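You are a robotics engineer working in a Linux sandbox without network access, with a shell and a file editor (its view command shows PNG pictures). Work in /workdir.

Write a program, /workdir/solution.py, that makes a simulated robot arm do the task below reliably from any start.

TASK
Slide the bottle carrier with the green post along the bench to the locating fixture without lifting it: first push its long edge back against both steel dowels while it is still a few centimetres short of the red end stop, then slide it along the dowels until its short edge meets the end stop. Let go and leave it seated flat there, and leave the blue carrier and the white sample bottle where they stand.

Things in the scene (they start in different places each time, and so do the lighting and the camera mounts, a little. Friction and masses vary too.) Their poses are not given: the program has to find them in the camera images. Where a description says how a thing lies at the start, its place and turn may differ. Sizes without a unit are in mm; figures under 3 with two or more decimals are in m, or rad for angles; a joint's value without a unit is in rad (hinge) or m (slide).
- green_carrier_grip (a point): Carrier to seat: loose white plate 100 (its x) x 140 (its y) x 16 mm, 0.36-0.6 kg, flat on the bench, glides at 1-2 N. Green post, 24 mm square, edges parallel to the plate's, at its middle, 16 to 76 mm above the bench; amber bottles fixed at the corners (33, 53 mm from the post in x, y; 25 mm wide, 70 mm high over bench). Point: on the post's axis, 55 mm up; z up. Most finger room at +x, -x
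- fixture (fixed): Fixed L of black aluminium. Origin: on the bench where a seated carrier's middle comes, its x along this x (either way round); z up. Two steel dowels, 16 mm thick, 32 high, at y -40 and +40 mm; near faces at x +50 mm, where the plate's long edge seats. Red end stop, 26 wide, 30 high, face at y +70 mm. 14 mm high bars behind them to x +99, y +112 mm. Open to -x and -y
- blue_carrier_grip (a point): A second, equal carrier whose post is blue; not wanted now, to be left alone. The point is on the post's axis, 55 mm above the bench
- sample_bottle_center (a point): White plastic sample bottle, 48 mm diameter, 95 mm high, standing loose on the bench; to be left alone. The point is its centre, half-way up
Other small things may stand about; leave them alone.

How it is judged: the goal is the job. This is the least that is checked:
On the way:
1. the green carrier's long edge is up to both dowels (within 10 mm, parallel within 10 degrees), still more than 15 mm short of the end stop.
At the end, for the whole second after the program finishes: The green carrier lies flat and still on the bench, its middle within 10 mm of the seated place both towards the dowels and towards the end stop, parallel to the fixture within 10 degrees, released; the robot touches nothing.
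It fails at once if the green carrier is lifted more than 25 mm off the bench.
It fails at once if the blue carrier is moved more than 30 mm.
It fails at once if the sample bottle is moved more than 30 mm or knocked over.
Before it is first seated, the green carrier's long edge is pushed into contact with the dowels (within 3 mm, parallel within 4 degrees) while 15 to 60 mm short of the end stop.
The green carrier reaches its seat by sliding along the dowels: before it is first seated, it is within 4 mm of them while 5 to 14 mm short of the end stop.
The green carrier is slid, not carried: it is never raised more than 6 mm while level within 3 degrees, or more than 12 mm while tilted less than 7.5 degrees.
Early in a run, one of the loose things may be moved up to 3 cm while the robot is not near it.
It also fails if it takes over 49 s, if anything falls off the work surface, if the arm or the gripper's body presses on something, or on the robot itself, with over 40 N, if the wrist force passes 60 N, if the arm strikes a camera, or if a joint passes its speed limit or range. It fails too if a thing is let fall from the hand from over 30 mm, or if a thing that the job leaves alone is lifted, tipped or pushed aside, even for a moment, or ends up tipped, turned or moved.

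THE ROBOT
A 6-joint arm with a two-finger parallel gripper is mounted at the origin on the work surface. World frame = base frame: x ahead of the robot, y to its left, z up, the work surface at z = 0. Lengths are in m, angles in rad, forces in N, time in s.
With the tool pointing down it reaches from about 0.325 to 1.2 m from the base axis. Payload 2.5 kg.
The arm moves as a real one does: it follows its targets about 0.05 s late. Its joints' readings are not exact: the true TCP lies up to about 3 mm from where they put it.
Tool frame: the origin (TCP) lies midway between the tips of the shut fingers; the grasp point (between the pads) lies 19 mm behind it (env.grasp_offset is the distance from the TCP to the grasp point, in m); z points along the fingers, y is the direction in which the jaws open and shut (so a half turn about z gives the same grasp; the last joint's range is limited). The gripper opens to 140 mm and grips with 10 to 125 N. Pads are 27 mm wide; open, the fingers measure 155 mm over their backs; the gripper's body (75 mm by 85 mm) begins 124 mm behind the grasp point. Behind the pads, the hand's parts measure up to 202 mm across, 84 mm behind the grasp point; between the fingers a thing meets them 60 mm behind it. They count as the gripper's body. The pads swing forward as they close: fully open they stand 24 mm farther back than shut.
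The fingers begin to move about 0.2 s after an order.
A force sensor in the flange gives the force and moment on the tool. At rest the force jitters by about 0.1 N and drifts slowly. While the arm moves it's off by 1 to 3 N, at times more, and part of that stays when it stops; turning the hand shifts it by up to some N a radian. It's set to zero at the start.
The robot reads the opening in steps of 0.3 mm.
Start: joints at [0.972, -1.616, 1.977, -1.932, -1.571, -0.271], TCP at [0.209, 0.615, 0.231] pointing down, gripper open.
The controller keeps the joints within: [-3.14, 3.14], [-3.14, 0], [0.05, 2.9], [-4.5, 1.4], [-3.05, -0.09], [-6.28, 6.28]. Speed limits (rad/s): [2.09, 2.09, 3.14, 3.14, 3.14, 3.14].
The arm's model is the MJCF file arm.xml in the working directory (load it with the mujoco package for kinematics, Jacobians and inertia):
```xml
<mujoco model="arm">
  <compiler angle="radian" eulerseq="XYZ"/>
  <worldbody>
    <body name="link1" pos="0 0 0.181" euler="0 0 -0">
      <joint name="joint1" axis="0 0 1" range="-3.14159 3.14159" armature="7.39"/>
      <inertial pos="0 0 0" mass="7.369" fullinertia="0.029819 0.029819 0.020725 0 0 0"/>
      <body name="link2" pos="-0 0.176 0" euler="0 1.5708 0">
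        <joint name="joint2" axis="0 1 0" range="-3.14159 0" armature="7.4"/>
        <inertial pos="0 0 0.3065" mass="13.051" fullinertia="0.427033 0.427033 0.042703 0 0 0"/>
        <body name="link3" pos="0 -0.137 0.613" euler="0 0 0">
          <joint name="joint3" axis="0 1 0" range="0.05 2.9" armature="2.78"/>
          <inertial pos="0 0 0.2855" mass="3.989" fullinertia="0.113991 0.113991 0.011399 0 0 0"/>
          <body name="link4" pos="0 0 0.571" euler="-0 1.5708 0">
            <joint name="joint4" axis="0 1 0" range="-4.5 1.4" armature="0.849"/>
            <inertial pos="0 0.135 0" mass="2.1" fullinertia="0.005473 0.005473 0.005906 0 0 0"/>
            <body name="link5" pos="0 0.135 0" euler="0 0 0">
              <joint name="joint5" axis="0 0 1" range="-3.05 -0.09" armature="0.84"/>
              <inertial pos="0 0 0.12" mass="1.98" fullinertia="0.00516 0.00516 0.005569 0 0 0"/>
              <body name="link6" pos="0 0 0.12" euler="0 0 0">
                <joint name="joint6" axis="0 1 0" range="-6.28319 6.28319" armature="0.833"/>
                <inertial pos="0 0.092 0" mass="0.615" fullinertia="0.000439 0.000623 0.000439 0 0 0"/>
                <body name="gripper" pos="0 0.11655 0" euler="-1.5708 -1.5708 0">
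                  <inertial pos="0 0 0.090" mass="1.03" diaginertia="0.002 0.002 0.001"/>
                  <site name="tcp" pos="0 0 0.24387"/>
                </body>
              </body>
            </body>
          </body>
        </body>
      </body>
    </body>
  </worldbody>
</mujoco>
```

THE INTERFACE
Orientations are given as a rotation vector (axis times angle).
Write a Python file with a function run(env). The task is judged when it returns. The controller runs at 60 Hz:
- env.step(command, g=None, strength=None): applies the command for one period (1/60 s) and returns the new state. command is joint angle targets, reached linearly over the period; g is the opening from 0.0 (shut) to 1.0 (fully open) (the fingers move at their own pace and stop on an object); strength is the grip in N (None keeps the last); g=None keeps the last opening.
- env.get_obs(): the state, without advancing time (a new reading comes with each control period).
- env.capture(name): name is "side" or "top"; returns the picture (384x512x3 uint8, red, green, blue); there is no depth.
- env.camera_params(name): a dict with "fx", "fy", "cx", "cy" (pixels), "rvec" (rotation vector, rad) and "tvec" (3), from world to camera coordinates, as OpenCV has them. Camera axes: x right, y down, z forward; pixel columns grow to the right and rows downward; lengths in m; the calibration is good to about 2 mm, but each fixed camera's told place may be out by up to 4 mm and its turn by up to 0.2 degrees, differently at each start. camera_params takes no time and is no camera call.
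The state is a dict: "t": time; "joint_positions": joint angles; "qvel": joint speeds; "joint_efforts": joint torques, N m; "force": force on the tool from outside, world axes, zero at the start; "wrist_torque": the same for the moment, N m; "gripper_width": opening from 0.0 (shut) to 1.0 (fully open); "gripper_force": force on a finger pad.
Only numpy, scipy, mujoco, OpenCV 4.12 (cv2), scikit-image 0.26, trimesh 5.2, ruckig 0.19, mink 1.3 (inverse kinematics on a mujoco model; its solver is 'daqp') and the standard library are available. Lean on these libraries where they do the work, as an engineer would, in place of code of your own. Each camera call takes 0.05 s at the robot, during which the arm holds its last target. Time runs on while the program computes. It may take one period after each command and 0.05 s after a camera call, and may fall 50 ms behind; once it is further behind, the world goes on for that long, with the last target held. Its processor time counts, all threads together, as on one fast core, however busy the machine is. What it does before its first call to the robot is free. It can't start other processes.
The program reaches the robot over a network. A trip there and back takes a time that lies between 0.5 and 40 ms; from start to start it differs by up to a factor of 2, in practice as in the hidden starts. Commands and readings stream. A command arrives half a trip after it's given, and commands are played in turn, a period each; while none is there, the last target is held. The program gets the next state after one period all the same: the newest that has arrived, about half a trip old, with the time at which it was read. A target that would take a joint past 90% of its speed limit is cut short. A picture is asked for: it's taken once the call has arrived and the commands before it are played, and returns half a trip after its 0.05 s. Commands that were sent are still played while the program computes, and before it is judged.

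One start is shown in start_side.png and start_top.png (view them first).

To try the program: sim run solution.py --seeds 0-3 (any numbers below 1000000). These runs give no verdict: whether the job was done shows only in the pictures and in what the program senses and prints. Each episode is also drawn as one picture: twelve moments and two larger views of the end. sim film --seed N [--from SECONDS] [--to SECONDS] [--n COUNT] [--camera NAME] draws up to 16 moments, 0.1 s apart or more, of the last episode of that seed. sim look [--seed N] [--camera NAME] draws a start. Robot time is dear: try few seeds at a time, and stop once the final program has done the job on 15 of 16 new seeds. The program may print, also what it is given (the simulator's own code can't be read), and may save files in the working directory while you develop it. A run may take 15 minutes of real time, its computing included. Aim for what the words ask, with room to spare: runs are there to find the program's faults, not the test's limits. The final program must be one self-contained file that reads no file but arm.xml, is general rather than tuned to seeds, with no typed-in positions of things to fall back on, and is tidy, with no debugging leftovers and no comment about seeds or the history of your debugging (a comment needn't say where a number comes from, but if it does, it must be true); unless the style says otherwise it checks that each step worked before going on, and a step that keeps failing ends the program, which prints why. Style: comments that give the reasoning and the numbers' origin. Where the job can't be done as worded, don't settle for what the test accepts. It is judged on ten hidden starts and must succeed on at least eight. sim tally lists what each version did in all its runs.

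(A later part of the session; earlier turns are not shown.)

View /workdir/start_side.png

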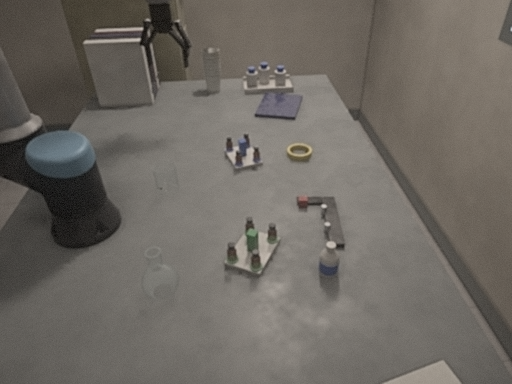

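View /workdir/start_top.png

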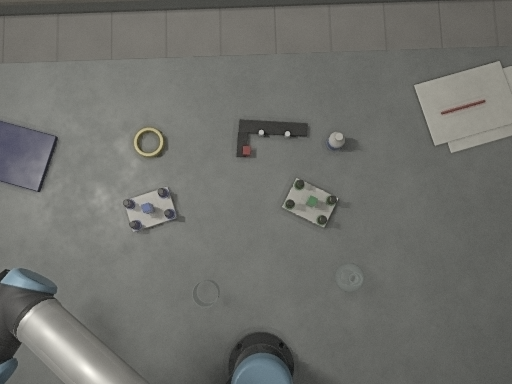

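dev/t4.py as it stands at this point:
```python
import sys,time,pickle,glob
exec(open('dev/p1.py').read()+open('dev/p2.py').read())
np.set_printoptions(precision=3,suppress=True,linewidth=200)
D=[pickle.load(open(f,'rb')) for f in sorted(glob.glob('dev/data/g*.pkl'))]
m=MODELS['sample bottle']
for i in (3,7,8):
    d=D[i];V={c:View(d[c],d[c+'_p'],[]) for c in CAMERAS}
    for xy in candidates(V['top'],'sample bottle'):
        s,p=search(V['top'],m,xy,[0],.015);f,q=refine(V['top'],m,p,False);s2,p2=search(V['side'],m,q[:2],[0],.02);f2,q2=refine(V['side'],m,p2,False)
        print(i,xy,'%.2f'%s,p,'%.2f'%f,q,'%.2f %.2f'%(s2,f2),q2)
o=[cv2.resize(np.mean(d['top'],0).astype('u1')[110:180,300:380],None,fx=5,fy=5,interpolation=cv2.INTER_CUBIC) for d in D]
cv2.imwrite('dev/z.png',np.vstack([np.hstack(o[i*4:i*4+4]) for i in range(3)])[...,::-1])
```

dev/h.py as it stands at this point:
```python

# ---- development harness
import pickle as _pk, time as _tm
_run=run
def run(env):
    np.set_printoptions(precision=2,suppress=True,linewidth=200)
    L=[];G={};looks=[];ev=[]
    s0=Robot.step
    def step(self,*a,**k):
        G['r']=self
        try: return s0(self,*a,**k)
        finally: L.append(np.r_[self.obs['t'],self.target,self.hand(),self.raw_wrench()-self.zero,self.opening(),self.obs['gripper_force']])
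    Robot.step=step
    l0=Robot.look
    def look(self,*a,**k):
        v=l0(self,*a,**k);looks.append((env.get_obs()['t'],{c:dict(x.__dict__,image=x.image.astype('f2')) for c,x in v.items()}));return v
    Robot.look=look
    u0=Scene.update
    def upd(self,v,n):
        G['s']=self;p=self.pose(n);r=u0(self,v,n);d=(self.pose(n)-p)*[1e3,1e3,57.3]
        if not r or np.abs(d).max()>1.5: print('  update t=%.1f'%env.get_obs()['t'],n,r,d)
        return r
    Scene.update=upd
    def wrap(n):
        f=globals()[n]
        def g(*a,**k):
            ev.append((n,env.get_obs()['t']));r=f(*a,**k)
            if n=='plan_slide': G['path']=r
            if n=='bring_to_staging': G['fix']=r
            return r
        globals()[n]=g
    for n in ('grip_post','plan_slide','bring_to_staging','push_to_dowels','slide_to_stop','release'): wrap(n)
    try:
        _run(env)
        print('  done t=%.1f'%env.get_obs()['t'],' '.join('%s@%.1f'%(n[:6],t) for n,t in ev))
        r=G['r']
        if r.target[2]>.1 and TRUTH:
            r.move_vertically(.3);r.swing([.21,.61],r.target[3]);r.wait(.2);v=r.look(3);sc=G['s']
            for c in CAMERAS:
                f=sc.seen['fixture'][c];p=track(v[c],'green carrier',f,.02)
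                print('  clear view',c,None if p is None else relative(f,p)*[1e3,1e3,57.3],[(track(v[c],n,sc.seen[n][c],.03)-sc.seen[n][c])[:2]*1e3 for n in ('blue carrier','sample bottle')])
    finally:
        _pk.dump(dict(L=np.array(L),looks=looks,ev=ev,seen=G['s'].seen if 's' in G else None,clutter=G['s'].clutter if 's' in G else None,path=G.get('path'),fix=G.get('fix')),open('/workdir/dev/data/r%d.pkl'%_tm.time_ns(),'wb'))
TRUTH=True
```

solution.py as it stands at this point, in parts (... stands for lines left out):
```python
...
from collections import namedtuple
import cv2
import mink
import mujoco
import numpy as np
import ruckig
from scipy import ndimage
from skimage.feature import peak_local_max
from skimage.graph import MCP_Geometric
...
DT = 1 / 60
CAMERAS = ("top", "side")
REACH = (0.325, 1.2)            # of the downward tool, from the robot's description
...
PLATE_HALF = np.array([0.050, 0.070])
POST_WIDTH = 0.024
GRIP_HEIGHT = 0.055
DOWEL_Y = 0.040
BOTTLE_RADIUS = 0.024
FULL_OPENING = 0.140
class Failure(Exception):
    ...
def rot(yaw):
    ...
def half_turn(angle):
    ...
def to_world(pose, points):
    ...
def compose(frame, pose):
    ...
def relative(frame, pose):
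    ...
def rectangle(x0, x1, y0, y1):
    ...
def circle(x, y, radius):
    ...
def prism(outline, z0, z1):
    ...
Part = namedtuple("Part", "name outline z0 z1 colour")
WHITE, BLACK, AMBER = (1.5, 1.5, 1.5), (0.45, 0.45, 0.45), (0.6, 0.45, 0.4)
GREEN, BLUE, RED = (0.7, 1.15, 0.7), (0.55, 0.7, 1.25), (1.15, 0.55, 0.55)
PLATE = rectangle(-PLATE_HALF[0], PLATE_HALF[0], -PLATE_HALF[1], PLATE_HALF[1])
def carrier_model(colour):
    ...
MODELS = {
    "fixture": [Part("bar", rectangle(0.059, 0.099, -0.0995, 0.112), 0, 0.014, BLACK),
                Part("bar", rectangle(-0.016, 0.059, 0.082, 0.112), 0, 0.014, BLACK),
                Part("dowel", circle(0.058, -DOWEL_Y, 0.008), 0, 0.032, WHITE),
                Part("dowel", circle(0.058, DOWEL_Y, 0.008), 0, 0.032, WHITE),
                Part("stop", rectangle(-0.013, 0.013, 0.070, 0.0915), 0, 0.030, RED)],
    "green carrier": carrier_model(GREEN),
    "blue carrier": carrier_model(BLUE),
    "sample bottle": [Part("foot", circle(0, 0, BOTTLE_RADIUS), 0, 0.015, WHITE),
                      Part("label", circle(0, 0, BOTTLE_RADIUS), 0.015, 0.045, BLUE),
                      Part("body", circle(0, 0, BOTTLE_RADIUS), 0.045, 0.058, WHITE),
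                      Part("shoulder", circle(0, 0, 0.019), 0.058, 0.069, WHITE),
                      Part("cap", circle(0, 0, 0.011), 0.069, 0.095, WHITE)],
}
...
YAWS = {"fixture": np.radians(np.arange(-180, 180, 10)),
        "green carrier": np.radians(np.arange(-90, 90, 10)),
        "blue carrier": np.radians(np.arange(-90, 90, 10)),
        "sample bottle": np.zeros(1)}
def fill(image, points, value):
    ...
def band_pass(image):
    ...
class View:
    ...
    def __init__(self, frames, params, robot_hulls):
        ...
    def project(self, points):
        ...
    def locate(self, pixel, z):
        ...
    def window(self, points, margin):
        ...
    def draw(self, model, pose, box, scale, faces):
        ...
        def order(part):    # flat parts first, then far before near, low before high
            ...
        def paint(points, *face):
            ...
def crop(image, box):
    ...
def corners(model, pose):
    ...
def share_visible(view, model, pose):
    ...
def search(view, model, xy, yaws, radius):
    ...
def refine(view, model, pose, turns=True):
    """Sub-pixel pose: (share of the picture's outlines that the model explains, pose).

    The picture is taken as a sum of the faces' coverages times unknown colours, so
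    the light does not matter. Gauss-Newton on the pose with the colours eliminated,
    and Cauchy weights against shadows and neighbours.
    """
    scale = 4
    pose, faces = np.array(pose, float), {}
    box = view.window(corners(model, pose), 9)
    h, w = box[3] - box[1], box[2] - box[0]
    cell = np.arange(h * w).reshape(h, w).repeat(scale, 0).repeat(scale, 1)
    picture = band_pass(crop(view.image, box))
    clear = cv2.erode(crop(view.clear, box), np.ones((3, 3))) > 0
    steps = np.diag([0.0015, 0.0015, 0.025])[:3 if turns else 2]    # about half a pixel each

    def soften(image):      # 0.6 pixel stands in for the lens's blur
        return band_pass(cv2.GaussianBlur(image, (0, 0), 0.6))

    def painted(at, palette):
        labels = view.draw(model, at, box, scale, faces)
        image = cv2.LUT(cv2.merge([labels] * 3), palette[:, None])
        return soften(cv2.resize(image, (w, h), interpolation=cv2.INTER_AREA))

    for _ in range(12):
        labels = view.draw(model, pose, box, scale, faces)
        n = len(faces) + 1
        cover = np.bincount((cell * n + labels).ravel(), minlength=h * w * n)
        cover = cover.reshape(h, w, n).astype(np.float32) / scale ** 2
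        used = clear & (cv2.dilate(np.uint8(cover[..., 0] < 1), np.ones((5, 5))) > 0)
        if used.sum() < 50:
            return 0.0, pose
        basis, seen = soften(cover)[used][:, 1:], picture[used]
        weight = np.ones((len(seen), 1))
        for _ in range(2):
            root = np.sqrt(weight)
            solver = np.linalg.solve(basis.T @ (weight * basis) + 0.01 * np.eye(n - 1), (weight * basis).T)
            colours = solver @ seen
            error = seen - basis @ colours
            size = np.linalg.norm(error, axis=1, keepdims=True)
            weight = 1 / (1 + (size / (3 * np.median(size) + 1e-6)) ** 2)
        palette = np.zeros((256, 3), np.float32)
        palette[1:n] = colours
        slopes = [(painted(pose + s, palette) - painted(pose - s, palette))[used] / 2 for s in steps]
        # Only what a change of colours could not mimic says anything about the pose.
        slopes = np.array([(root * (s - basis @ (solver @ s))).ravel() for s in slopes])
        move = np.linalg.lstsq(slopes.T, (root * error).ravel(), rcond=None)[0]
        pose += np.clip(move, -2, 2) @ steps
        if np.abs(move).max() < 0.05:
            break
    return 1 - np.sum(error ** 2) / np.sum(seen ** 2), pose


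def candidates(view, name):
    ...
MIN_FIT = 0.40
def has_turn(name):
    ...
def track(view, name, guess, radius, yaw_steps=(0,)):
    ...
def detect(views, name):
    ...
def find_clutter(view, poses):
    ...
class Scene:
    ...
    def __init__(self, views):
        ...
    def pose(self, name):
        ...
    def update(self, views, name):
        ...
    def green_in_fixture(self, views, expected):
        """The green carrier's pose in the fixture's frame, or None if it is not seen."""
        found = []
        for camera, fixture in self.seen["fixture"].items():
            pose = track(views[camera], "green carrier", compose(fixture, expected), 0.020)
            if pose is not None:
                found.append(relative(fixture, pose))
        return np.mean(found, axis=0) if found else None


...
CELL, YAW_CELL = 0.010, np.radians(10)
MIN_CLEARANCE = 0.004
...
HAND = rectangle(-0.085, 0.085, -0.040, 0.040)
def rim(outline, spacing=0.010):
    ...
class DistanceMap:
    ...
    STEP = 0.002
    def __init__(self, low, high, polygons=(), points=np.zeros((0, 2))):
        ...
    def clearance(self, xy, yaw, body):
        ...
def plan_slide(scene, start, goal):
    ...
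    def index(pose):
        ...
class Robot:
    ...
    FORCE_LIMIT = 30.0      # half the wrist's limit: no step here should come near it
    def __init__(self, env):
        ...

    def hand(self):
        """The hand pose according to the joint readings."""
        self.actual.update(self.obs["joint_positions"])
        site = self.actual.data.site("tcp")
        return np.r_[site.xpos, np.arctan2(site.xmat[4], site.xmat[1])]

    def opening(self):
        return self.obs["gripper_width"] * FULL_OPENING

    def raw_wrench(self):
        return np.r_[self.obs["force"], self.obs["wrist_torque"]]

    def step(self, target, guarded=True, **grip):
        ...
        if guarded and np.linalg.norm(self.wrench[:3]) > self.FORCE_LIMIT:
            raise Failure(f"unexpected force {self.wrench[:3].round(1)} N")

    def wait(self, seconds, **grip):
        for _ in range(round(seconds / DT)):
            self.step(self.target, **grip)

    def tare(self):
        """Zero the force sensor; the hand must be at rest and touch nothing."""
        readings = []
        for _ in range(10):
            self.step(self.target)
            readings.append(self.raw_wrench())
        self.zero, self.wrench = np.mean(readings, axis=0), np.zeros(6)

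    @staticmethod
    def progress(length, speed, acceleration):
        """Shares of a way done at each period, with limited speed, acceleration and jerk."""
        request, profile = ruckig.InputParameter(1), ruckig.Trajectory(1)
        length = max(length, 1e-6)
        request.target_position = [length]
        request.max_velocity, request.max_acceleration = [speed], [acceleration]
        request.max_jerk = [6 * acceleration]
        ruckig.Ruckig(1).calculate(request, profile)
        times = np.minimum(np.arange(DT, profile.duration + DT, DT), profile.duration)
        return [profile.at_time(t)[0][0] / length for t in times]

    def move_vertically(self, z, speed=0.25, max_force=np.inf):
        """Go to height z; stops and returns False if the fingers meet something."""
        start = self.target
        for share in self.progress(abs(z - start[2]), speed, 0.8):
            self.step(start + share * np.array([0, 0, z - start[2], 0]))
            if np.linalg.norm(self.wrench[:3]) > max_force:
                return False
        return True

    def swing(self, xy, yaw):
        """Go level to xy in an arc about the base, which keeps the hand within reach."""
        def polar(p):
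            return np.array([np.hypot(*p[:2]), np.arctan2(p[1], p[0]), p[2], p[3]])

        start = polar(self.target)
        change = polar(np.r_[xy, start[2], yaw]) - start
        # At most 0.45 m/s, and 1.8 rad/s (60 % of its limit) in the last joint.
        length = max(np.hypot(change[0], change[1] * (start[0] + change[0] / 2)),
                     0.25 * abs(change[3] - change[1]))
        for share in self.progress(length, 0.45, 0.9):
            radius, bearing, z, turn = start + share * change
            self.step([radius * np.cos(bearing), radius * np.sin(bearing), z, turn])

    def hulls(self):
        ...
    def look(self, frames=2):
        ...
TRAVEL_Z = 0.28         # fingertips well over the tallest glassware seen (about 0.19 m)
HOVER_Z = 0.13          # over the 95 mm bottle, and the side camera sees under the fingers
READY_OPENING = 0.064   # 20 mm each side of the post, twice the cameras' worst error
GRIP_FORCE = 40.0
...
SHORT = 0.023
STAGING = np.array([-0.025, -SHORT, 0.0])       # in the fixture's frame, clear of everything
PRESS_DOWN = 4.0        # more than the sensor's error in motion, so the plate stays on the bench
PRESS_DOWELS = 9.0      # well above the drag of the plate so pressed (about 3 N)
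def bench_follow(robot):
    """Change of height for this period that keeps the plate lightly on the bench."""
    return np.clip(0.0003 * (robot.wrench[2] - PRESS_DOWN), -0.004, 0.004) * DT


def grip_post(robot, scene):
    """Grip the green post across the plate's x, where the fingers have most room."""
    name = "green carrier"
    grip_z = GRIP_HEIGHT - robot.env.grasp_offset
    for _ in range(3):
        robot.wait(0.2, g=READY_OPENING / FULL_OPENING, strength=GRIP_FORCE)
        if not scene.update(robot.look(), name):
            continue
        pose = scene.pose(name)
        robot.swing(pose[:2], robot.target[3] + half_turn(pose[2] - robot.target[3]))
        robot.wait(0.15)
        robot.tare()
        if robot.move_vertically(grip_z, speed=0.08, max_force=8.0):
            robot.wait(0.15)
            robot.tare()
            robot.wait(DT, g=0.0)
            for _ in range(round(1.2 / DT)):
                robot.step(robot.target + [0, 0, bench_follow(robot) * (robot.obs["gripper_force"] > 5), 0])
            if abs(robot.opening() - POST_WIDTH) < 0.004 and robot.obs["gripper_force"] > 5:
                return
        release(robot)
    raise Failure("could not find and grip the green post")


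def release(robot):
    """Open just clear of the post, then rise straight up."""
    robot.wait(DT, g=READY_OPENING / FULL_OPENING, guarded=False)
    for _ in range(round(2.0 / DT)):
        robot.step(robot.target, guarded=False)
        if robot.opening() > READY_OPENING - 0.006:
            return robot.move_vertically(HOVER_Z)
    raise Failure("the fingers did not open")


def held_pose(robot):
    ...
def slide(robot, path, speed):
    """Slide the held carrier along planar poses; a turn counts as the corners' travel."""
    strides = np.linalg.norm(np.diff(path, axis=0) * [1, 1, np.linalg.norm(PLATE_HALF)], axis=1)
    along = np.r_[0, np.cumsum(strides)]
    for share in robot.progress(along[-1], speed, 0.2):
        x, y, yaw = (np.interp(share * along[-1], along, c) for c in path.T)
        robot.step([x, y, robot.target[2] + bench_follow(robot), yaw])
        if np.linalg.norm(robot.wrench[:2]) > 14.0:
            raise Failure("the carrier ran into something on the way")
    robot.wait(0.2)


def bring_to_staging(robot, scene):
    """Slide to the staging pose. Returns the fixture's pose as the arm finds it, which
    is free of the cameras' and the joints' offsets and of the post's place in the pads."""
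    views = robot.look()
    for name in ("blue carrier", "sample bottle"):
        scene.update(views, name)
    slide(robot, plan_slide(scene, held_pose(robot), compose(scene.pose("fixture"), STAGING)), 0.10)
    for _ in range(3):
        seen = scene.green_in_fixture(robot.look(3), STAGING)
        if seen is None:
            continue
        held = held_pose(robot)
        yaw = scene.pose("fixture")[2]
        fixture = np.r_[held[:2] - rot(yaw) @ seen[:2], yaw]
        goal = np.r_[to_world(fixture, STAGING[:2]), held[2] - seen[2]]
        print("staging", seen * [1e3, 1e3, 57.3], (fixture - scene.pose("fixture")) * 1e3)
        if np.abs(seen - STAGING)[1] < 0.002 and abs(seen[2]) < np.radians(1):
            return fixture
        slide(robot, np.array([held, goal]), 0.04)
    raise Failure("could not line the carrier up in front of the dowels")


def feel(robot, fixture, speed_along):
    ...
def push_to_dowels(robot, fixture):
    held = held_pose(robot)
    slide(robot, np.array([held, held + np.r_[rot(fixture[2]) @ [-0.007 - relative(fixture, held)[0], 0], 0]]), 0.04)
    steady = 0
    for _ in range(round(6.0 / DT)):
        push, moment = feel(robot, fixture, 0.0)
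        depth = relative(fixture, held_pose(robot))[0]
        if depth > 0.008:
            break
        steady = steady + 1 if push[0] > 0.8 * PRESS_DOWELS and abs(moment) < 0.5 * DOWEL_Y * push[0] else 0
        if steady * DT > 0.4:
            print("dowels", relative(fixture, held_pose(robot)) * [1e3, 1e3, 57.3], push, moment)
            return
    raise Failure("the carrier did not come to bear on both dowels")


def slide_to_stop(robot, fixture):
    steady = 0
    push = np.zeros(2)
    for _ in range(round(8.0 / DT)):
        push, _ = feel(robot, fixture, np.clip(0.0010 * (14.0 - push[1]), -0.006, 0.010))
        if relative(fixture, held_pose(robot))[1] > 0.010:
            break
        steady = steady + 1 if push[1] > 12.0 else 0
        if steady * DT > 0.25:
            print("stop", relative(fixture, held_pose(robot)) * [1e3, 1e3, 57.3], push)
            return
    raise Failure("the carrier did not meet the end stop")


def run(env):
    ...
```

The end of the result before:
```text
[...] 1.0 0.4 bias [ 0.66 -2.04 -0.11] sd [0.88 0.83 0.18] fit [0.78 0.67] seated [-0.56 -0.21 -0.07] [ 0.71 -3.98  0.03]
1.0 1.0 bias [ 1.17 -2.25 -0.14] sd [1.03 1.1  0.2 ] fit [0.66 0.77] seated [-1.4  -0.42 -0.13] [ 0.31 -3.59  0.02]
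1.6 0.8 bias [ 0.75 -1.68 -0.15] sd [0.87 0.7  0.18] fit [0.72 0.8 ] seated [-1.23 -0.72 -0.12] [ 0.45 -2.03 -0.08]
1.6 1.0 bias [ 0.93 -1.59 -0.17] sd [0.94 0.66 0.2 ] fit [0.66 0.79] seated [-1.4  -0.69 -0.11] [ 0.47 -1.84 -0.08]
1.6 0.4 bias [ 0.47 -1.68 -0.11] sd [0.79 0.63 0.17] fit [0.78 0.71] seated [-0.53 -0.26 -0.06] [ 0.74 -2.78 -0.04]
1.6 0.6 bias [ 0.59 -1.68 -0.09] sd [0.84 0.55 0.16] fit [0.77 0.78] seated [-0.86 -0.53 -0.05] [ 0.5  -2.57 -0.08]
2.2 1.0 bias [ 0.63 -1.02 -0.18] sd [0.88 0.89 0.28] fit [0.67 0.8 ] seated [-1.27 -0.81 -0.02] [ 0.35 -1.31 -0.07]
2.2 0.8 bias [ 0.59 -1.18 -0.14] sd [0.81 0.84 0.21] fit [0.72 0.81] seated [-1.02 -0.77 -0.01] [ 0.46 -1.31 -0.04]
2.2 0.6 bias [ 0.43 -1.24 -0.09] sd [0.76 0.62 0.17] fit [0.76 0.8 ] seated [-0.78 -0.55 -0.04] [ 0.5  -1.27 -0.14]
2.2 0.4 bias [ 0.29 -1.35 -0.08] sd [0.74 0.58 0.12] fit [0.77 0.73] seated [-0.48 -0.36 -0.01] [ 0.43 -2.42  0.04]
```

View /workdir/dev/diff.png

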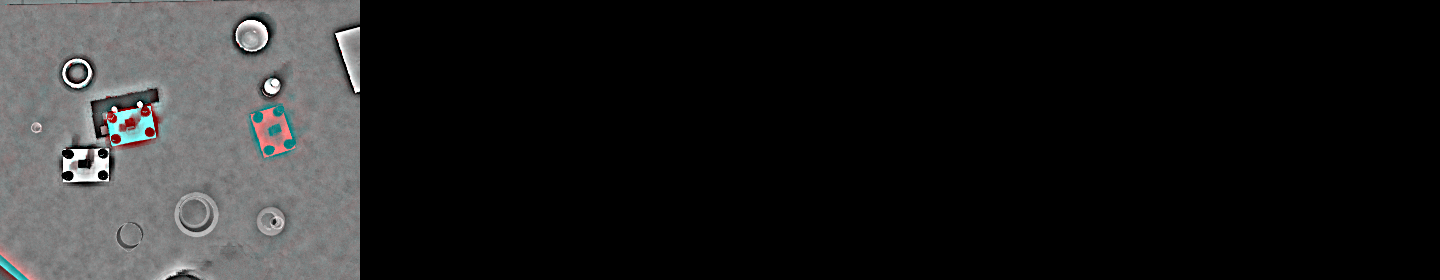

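```bash
cd /workdir; python3 - <<'E'
s=open('dev/p1.py').read()
s=s.replace("    picture = band_pass(crop(view.image, box))\n","    # Undo the gamma: blur mixes light, and bright faces would otherwise seem too large.\n    picture = band_pass(128 * (crop(view.image, box) / 128) ** 2.2)\n")
s=s.replace("# 0.6 pixel stands in for the lens's blur","# the lens's blur; 0.7 pixel suits both cameras' pictures").replace("(0, 0), 0.6))","(0, 0), 0.7))")
open('dev/p1.py','w').write(s)
s=open('dev/p2.py').read()
s=s.replace('''        return np.mean(found, axis=0) if found else None
''','''        if not found:
            return None
        pose = np.mean(found, axis=0)
        self.seen["green carrier"] = {c: compose(f, pose) for c, f in self.seen["fixture"].items()}
        return pose
''')
s=s.replace('''    def tare(self):
        """Zero the force sensor; the hand must be at rest and touch nothing."""
        readings = []
        for _ in range(10):
            self.step(self.target)
            readings.append(self.raw_wrench())
        self.zero, self.wrench = np.mean(readings, axis=0), np.zeros(6)
''','''    def tare(self, axes=slice(None)):
        """Let the hand come to rest, then zero the force sensor (or some of its six axes)."""
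        self.wait(0.15)
        readings = []
        for _ in range(10):
            self.step(self.target)
            readings.append(self.raw_wrench())
        self.zero[axes], self.wrench[axes] = np.mean(readings, axis=0)[axes], 0.0
''')
s=s.replace('''    def opening(self):''','''    def planar(self):
        """The commanded planar pose of the hand, and so of a carrier that it holds."""
        return self.target[[0, 1, 3]]

    def opening(self):''')
s=s.replace('''        """Go level to xy in an arc about the base, which keeps the hand within reach."""''','''        """Go level to xy in an arc about the base, which keeps the hand within reach,
        and turn the jaws to yaw, whichever way round is nearer."""''')
s=s.replace("start[2], yaw]) - start","start[2], start[3] + half_turn(yaw - start[3])]) - start")
s=s.replace('''    def move_vertically(self, z, speed=0.25, max_force=np.inf):
        """Go to height z; stops and returns False if the fingers meet something."""
        start = self.target
        for share in self.progress(abs(z - start[2]), speed, 0.8):
            self.step(start + share * np.array([0, 0, z - start[2], 0]))
''','''    def move_vertically(self, z, speed=0.25, max_force=np.inf, guarded=True):
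        """Go to height z; stops and returns False if the fingers meet something."""
        start = self.target
        for share in self.progress(abs(z - start[2]), speed, 0.8):
            self.step(start + share * np.array([0, 0, z - start[2], 0]), guarded)
''')
open('dev/p2.py','w').write(s)
E
cat > dev/p3.py <<'E'


# ---------------------------------------------------------------- the job

TRAVEL_Z = 0.28         # fingertips well over the tallest glassware seen (about 0.2 m)
HOVER_Z = 0.13          # over the 95 mm bottle, and the side camera sees under the fingers
READY_OPENING = 0.064   # 20 mm each side of the post, twice a camera's worst error
GRIP_FORCE = 40.0       # on the post's 24 mm faces this resists some 1 N m of twist

# The plate's 140 mm edge covers the dowel at y +40 only when at most 30 mm short of the
# end stop, and it has to be more than 15 mm short: aim between the two.
SHORT = 0.024
STAGING = np.array([-0.025, -SHORT, 0.0])       # in the fixture's frame, clear of it all round
SEATED = np.zeros(3)

PRESS_DOWN = 4.0        # more than the sensor's error in motion, so the plate stays on the bench
PRESS_DOWELS = 8.0      # several times the 1-2 N at which the plate glides
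PRESS_STOP = 10.0       # well above the drag along the dowels (measured: about 3 N)
# Speed per newton of force error (m/s/N). Contact is stiff and the arm about 0.1 s late:
# with some three times these gains the force rings at 3 Hz.
YIELD_SIDEWAYS, YIELD_UP = 0.00025, 0.00012
YIELD_TURN = 0.05       # rad/s per N m
CREEP = 0.004           # m/s into a contact: only a few N build up before the arm reacts
RETRY_UNTIL = 32.0      # s; a second try at seating takes up to 16 of the 49 s allowed


def bench_follow(robot):
    """Change of height for this period that keeps the plate lightly on the bench."""
    return YIELD_UP * (robot.wrench[2] - PRESS_DOWN) * DT


def holding_post(robot):
    return abs(robot.opening() - POST_WIDTH) < 0.004 and robot.obs["gripper_force"] > GRIP_FORCE / 4


def release(robot):
    """Open just clear of the post, then rise straight up. Safe under any load."""
    for _ in range(round(2.0 / DT)):
        robot.step(robot.target, guarded=False, g=READY_OPENING / FULL_OPENING)
        if robot.opening() > READY_OPENING - 0.006:
            robot.move_vertically(HOVER_Z, guarded=False)
            return
    raise Failure("the fingers did not open")


def go_over_post(robot, scene):
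    pose = scene.pose("green carrier")
    robot.step(robot.target, g=READY_OPENING / FULL_OPENING, strength=GRIP_FORCE)
    robot.move_vertically(TRAVEL_Z)
    robot.swing(pose[:2], pose[2])
    robot.move_vertically(HOVER_Z)


def grip_post(robot, scene):
    """From the hover, grip the post along the plate's x, where the fingers have most room."""
    for _ in range(3):
        robot.wait(0.1)
        if not scene.update(robot.look(), "green carrier"):
            continue
        pose = scene.pose("green carrier")
        robot.swing(pose[:2], pose[2])
        robot.tare()
        if robot.move_vertically(GRIP_HEIGHT - robot.env.grasp_offset, speed=0.08, max_force=8.0):
            robot.tare()
            # Closing centres the plate between the pads, as it glides so easily.
            for _ in range(round(1.2 / DT)):
                robot.step(robot.target + [0, 0, bench_follow(robot) * holding_post(robot), 0], g=0.0)
            if holding_post(robot):
                return
        release(robot)
    raise Failure("could not find and grip the green post")


def slide(robot, path, speed):
    """Slide the held carrier along planar poses; a turn counts as the corners' travel."""
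    strides = np.linalg.norm(np.diff(path, axis=0) * [1, 1, np.linalg.norm(PLATE_HALF)], axis=1)
    along = np.r_[0, np.cumsum(strides)]
    for share in robot.progress(along[-1], speed, 0.2):
        x, y, yaw = (np.interp(share * along[-1], along, c) for c in path.T)
        robot.step([x, y, robot.target[2] + bench_follow(robot), yaw])
        if np.linalg.norm(robot.wrench[:2]) > 16.0:     # drag and sensor error make up to 8 N
            raise Failure("the carrier ran into something")
    if not holding_post(robot):
        raise Failure("lost the grip on the post")


def shift(robot, fixture, change):
    """Slide straight by a small (x, y, yaw) along the fixture's axes."""
    start = robot.planar()
    slide(robot, np.array([start, start + np.r_[rot(fixture[2]) @ change[:2], change[2]]]), 0.04)


def slide_to_staging(robot, scene):
    """Slide round whatever is in the way, to just in front of the dowels."""
    views = robot.look()
    for name in ("blue carrier", "sample bottle"):
        scene.update(views, name)
    slide(robot, plan_slide(scene, robot.planar(), compose(scene.pose("fixture"), STAGING)), 0.10)


def line_up(robot, scene):
    """Measure the held carrier against the fixture and correct it.

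    Returns the hand's planar pose at which the carrier would be seated, which is free of
    the cameras' and the joints' offsets and of the post's place between the pads.
    """
    fixture = scene.pose("fixture")
    for _ in range(4):
        robot.wait(0.15)
        seen = scene.green_in_fixture(robot.look(3), STAGING)
        if seen is None:
            continue
        error = STAGING - seen
        shift(robot, fixture, error)
        if np.all(np.abs(error) < [0.004, 0.004, np.radians(2)]):   # larger moves are checked again
            return np.r_[robot.planar()[:2] - rot(fixture[2]) @ STAGING[:2], fixture[2]]
    raise Failure("could not line the carrier up in front of the dowels")


def pushes(robot, seat):
    """How hard the hand pushes (towards the dowels, towards the end stop)."""
    return -robot.wrench[:2] @ rot(seat[2])


def nudge(robot, seat, velocity, turn=0.0):
    """Move for one period along the fixture's axes, staying on the bench."""
    robot.step(robot.target + np.r_[rot(seat[2]) @ velocity * DT, bench_follow(robot), turn * DT])


def push_to_dowels(robot, seat):
    """Push the long edge back until both dowels bear on it."""
    shift(robot, seat, np.array([-0.005 - STAGING[0], 0, 0]))     # 5 mm are left for feeling
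    robot.tare([0, 1, 5])       # turning the hand has shifted the sensor by some N
    touched, steady = False, 0.0
    for _ in range(round(6.0 / DT)):
        place, push = relative(seat, robot.planar()), pushes(robot, seat)
        if place[0] > 0.008 or abs(place[2]) > np.radians(4):
            break
        # About the point midway between the dowels, one dowel alone gives a moment of
        # push x 40 mm; yielding to it turns the edge until the two share the load.
        lever = place[:2] - [PLATE_HALF[0], 0]
        moment = robot.wrench[5] - lever[0] * push[1] + lever[1] * push[0]
        bearing = push[0] > 0.75 * PRESS_DOWELS
        steady = steady + DT if bearing and abs(moment) < 0.5 * DOWEL_Y * push[0] else 0.0
        if steady > 0.3:
            return
        touched = touched or push[0] > PRESS_DOWELS / 3
        towards = YIELD_SIDEWAYS * (PRESS_DOWELS - push[0]) if touched else CREEP
        turn = YIELD_TURN * moment if push[0] > PRESS_DOWELS / 2 else 0.0
        nudge(robot, seat, np.array([towards - turn * lever[1], turn * lever[0]]), turn)
    raise Failure("the carrier did not come to bear on both dowels")


def slide_to_stop(robot, seat):
    """Slide along the dowels, pressing on them all the way, until the end stop bears."""
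    touched, steady = False, 0.0
    for _ in range(round(7.0 / DT)):
        short, push = -relative(seat, robot.planar())[1], pushes(robot, seat)
        if short < -0.008:
            break
        steady = steady + DT if push[1] > 0.85 * PRESS_STOP and push[0] > PRESS_DOWELS / 2 else 0.0
        if steady > 0.25:
            if short > 0.006:
                raise Failure(f"the carrier stuck {short * 1e3:.0f} mm short of the end stop")
            return
        touched = push[1] > 0.7 * PRESS_STOP or (touched and push[1] > 0.5 * PRESS_STOP)
        free_speed = np.interp(short, [0.003, 0.008], [CREEP, 3 * CREEP])
        along = YIELD_SIDEWAYS * (PRESS_STOP - push[1]) if touched else free_speed
        nudge(robot, seat, np.array([YIELD_SIDEWAYS * (PRESS_DOWELS - push[0]), along]))
    raise Failure("the carrier did not meet the end stop")


def ease_off(robot, seat):
    """Drop the push to about 2 N, so that nothing springs when the fingers open."""
    for _ in range(round(0.6 / DT)):
        nudge(robot, seat, YIELD_SIDEWAYS * np.minimum(2.0 - pushes(robot, seat), 0.0))


def check_seated(robot, scene):
    """The released carrier's pose in the fixture, if it is within half of what is allowed."""
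    for _ in range(2):
        robot.wait(0.2)
        seen = scene.green_in_fixture(robot.look(3), SEATED)
        if seen is not None and np.all(np.abs(seen) < [0.005, 0.005, np.radians(5)]):
            return seen
    raise Failure("the pictures do not show the carrier seated")


def seat_carrier(robot, scene):
    """From the staging pose: dowels, end stop, let go, check. One more try if that fails."""
    for last_try in (False, True):
        staging = robot.planar()
        try:
            seat = line_up(robot, scene)
            push_to_dowels(robot, seat)
            slide_to_stop(robot, seat)
            ease_off(robot, seat)
            release(robot)
            return check_seated(robot, scene)
        except Failure as why:
            if last_try or robot.obs["t"] > RETRY_UNTIL:
                raise
            print(f"Trying again: {why}.")
        if not holding_post(robot):
            release(robot)
            grip_post(robot, scene)
        slide(robot, np.array([robot.planar(), staging]), 0.04)


def run(env):
    robot = Robot(env)
    try:
        scene = Scene(robot.look(3))
        go_over_post(robot, scene)
        grip_post(robot, scene)
        slide_to_staging(robot, scene)
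        x, y, yaw = seat_carrier(robot, scene)
        print(f"Seated: seen {x * 1e3:+.1f}, {y * 1e3:+.1f} mm and {np.degrees(yaw):+.1f} deg from the seat.")
    except Failure as why:
        print(f"Stopped: {why}.")
        if robot.target[2] < HOVER_Z:
            release(robot)
E
python3 - <<'E'
s=open('/workdir/dev/h.py').read()
s=s.replace("'bring_to_staging','push","'slide_to_staging','line_up','ease_off','push").replace("            if n=='bring_to_staging': G['fix']=r\n","""            if n=='line_up': G['fix']=r
            if n in('push_to_dowels','slide_to_stop'): G[n]=relative(G['fix'],a[0].hand()[[0,1,3]])*[1e3,1e3,57.3];print('  ',n,G[n],pushes(a[0],G['fix']))
            if n=='slide_to_stop': print('   travel along dowels %.1f'%(G[n][1]-G['push_to_dowels'][1]))
""")
s=s.replace("    def wrap(n):","""    g0=Scene.green_in_fixture
    def gif(self,v,e):
        r=g0(self,v,e)
        if e[0]: print('   staging seen',None if r is None else r*[1e3,1e3,57.3],'vis',[round(float(share_visible(v[c],MODELS['green carrier'],self.seen['green carrier'][c])),2) for c in CAMERAS])
        return r
    Scene.green_in_fixture=gif
    def wrap(n):""")
open('/workdir/dev/h.py','w').write(s)
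E
cat dev/p1.py dev/p2.py dev/p3.py > solution.py; cat solution.py dev/h.py > dev/try.py
export OMP_NUM_THREADS=1; python3 dev/t3.py | cut -c1-220; python3 dev/t4.py | awk '{print}' | grep -oE "\] 0\.[0-9]+ \[[^]]*\] -?0\.[0-9]+ -?0\.[0-9]+" | sort | tail -8
```

View /workdir/dev/e.png

```text
0.95 0.18 [array([  4. , -13.6,   0.1]), array([  4.7, -13.5,  -0.2]), array([  5.2, -14.5,  -0.2]), array([  3. , -12.3,   0. ])] [np.float64(0.69), np.float64(0.67)]
0.89 0.18 [array([-5. , -3. ,  0.2]), array([-3.7, -3.8, -0.1]), array([-4.5, -3.6,  0. ]), array([-2.5, -4.9,  0. ])] [np.float64(0.72), np.float64(0.73)]
0.76 0.19 [array([-3.6,  3.2,  0.2]), array([-2.5,  0.9,  0.1]), array([-3.8,  0. ,  0. ]), array([-2.4,  2. ,  0. ])] [np.float64(0.67), np.float64(0.81)]
0.78 0.18 [array([ 0.1, -2.4,  0. ]), array([0.4, 0.3, 0.2]), array([ 0.5, -5.2, -0.1]), array([ 0. , -0.9,  0. ])] [np.float64(0.55), np.float64(0.74)]
0.87 0.16 [array([0.4, 0.3, 0.1]), array([ 3. , -2.6,  0. ]), array([-0.6, -1.7,  0.2]), array([ 4.2, -1.3,  0. ])] [np.float64(0.68), np.float64(0.49)]
0.83 0.15 [array([0.5, 1.7, 0.4]), array([-0.5,  1.8,  0.3]), array([ 1.2, -1.4,  0.1]), array([ 3.3, -1. ,  0. ])] [np.float64(0.7), np.float64(0.73)]
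0.96 0.15 [array([2.7, 4. , 0.4]), array([ 4.1,  3. , -0.1]), array([ 1.7,  3.9, -0.1]), array([3.7, 2.5, 0. ])] [np.float64(0.69), np.float64(0.69)]
0.83 0.17 [array([-2.1,  2.8,  0.4]), array([-2.4,  1.6,  0.2]), array([-3.2,  2.7, -0.1]), array([-1.8,  3. ,  0. ])] [np.float64(0.61), np.float64(0.68)]
0.97 0.22 [array([-3.1, -5.3,  0.1]), array([-0.7, -5.6,  0.2]), array([-0.1, -5.4,  0. ]), array([ 0.2, -4.5,  0. ])] [np.float64(0.6), np.float64(0.65)]
0.85 0.18 [array([-9.3,  0.1,  0.2]), array([-10.2,   0.1,   0.1]), array([-6.7, -1.8,  0.6]), array([-7.4, -1.2,  0. ])] [np.float64(0.74), np.float64(0.71)]
0.84 0.21 [array([-0.8,  6.8,  0.5]), array([-0.5,  3.3, -0. ]), array([-2.1,  7.8,  0.2]), array([2.3, 3.6, 0. ])] [np.float64(0.71), np.float64(0.75)]
0.78 0.25 [array([ 5.5,  3.1, -0.1]), array([5.7, 2.9, 0.2]), array([5.4, 1.7, 0.1]), array([7.4, 1. , 0. ])] [np.float64(0.62), np.float64(0.57)]
sample bottle top [16.2 -5.1  0. ] [-2.4  2.1  0. ]
sample bottle top [-20.8  12.2   0. ] [-2.2  1.8  0. ]
2 432
] 0.21 [0.457 0.315 0.   ] 0.46 0.27
] 0.22 [0.399 0.259 0.   ] 0.17 0.18
] 0.24 [0.374 0.279 0.   ] 0.22 0.12
] 0.26 [0.266 0.696 0.   ] -0.09 0.24
] 0.29 [0.448 0.224 0.   ] 0.07 0.26
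] 0.54 [ 0.644 -0.252  0.   ] 0.60 0.75
] 0.60 [ 0.652 -0.227  0.   ] 0.72 0.66
] 0.61 [ 0.682 -0.309  0.   ] 0.70 0.68
```

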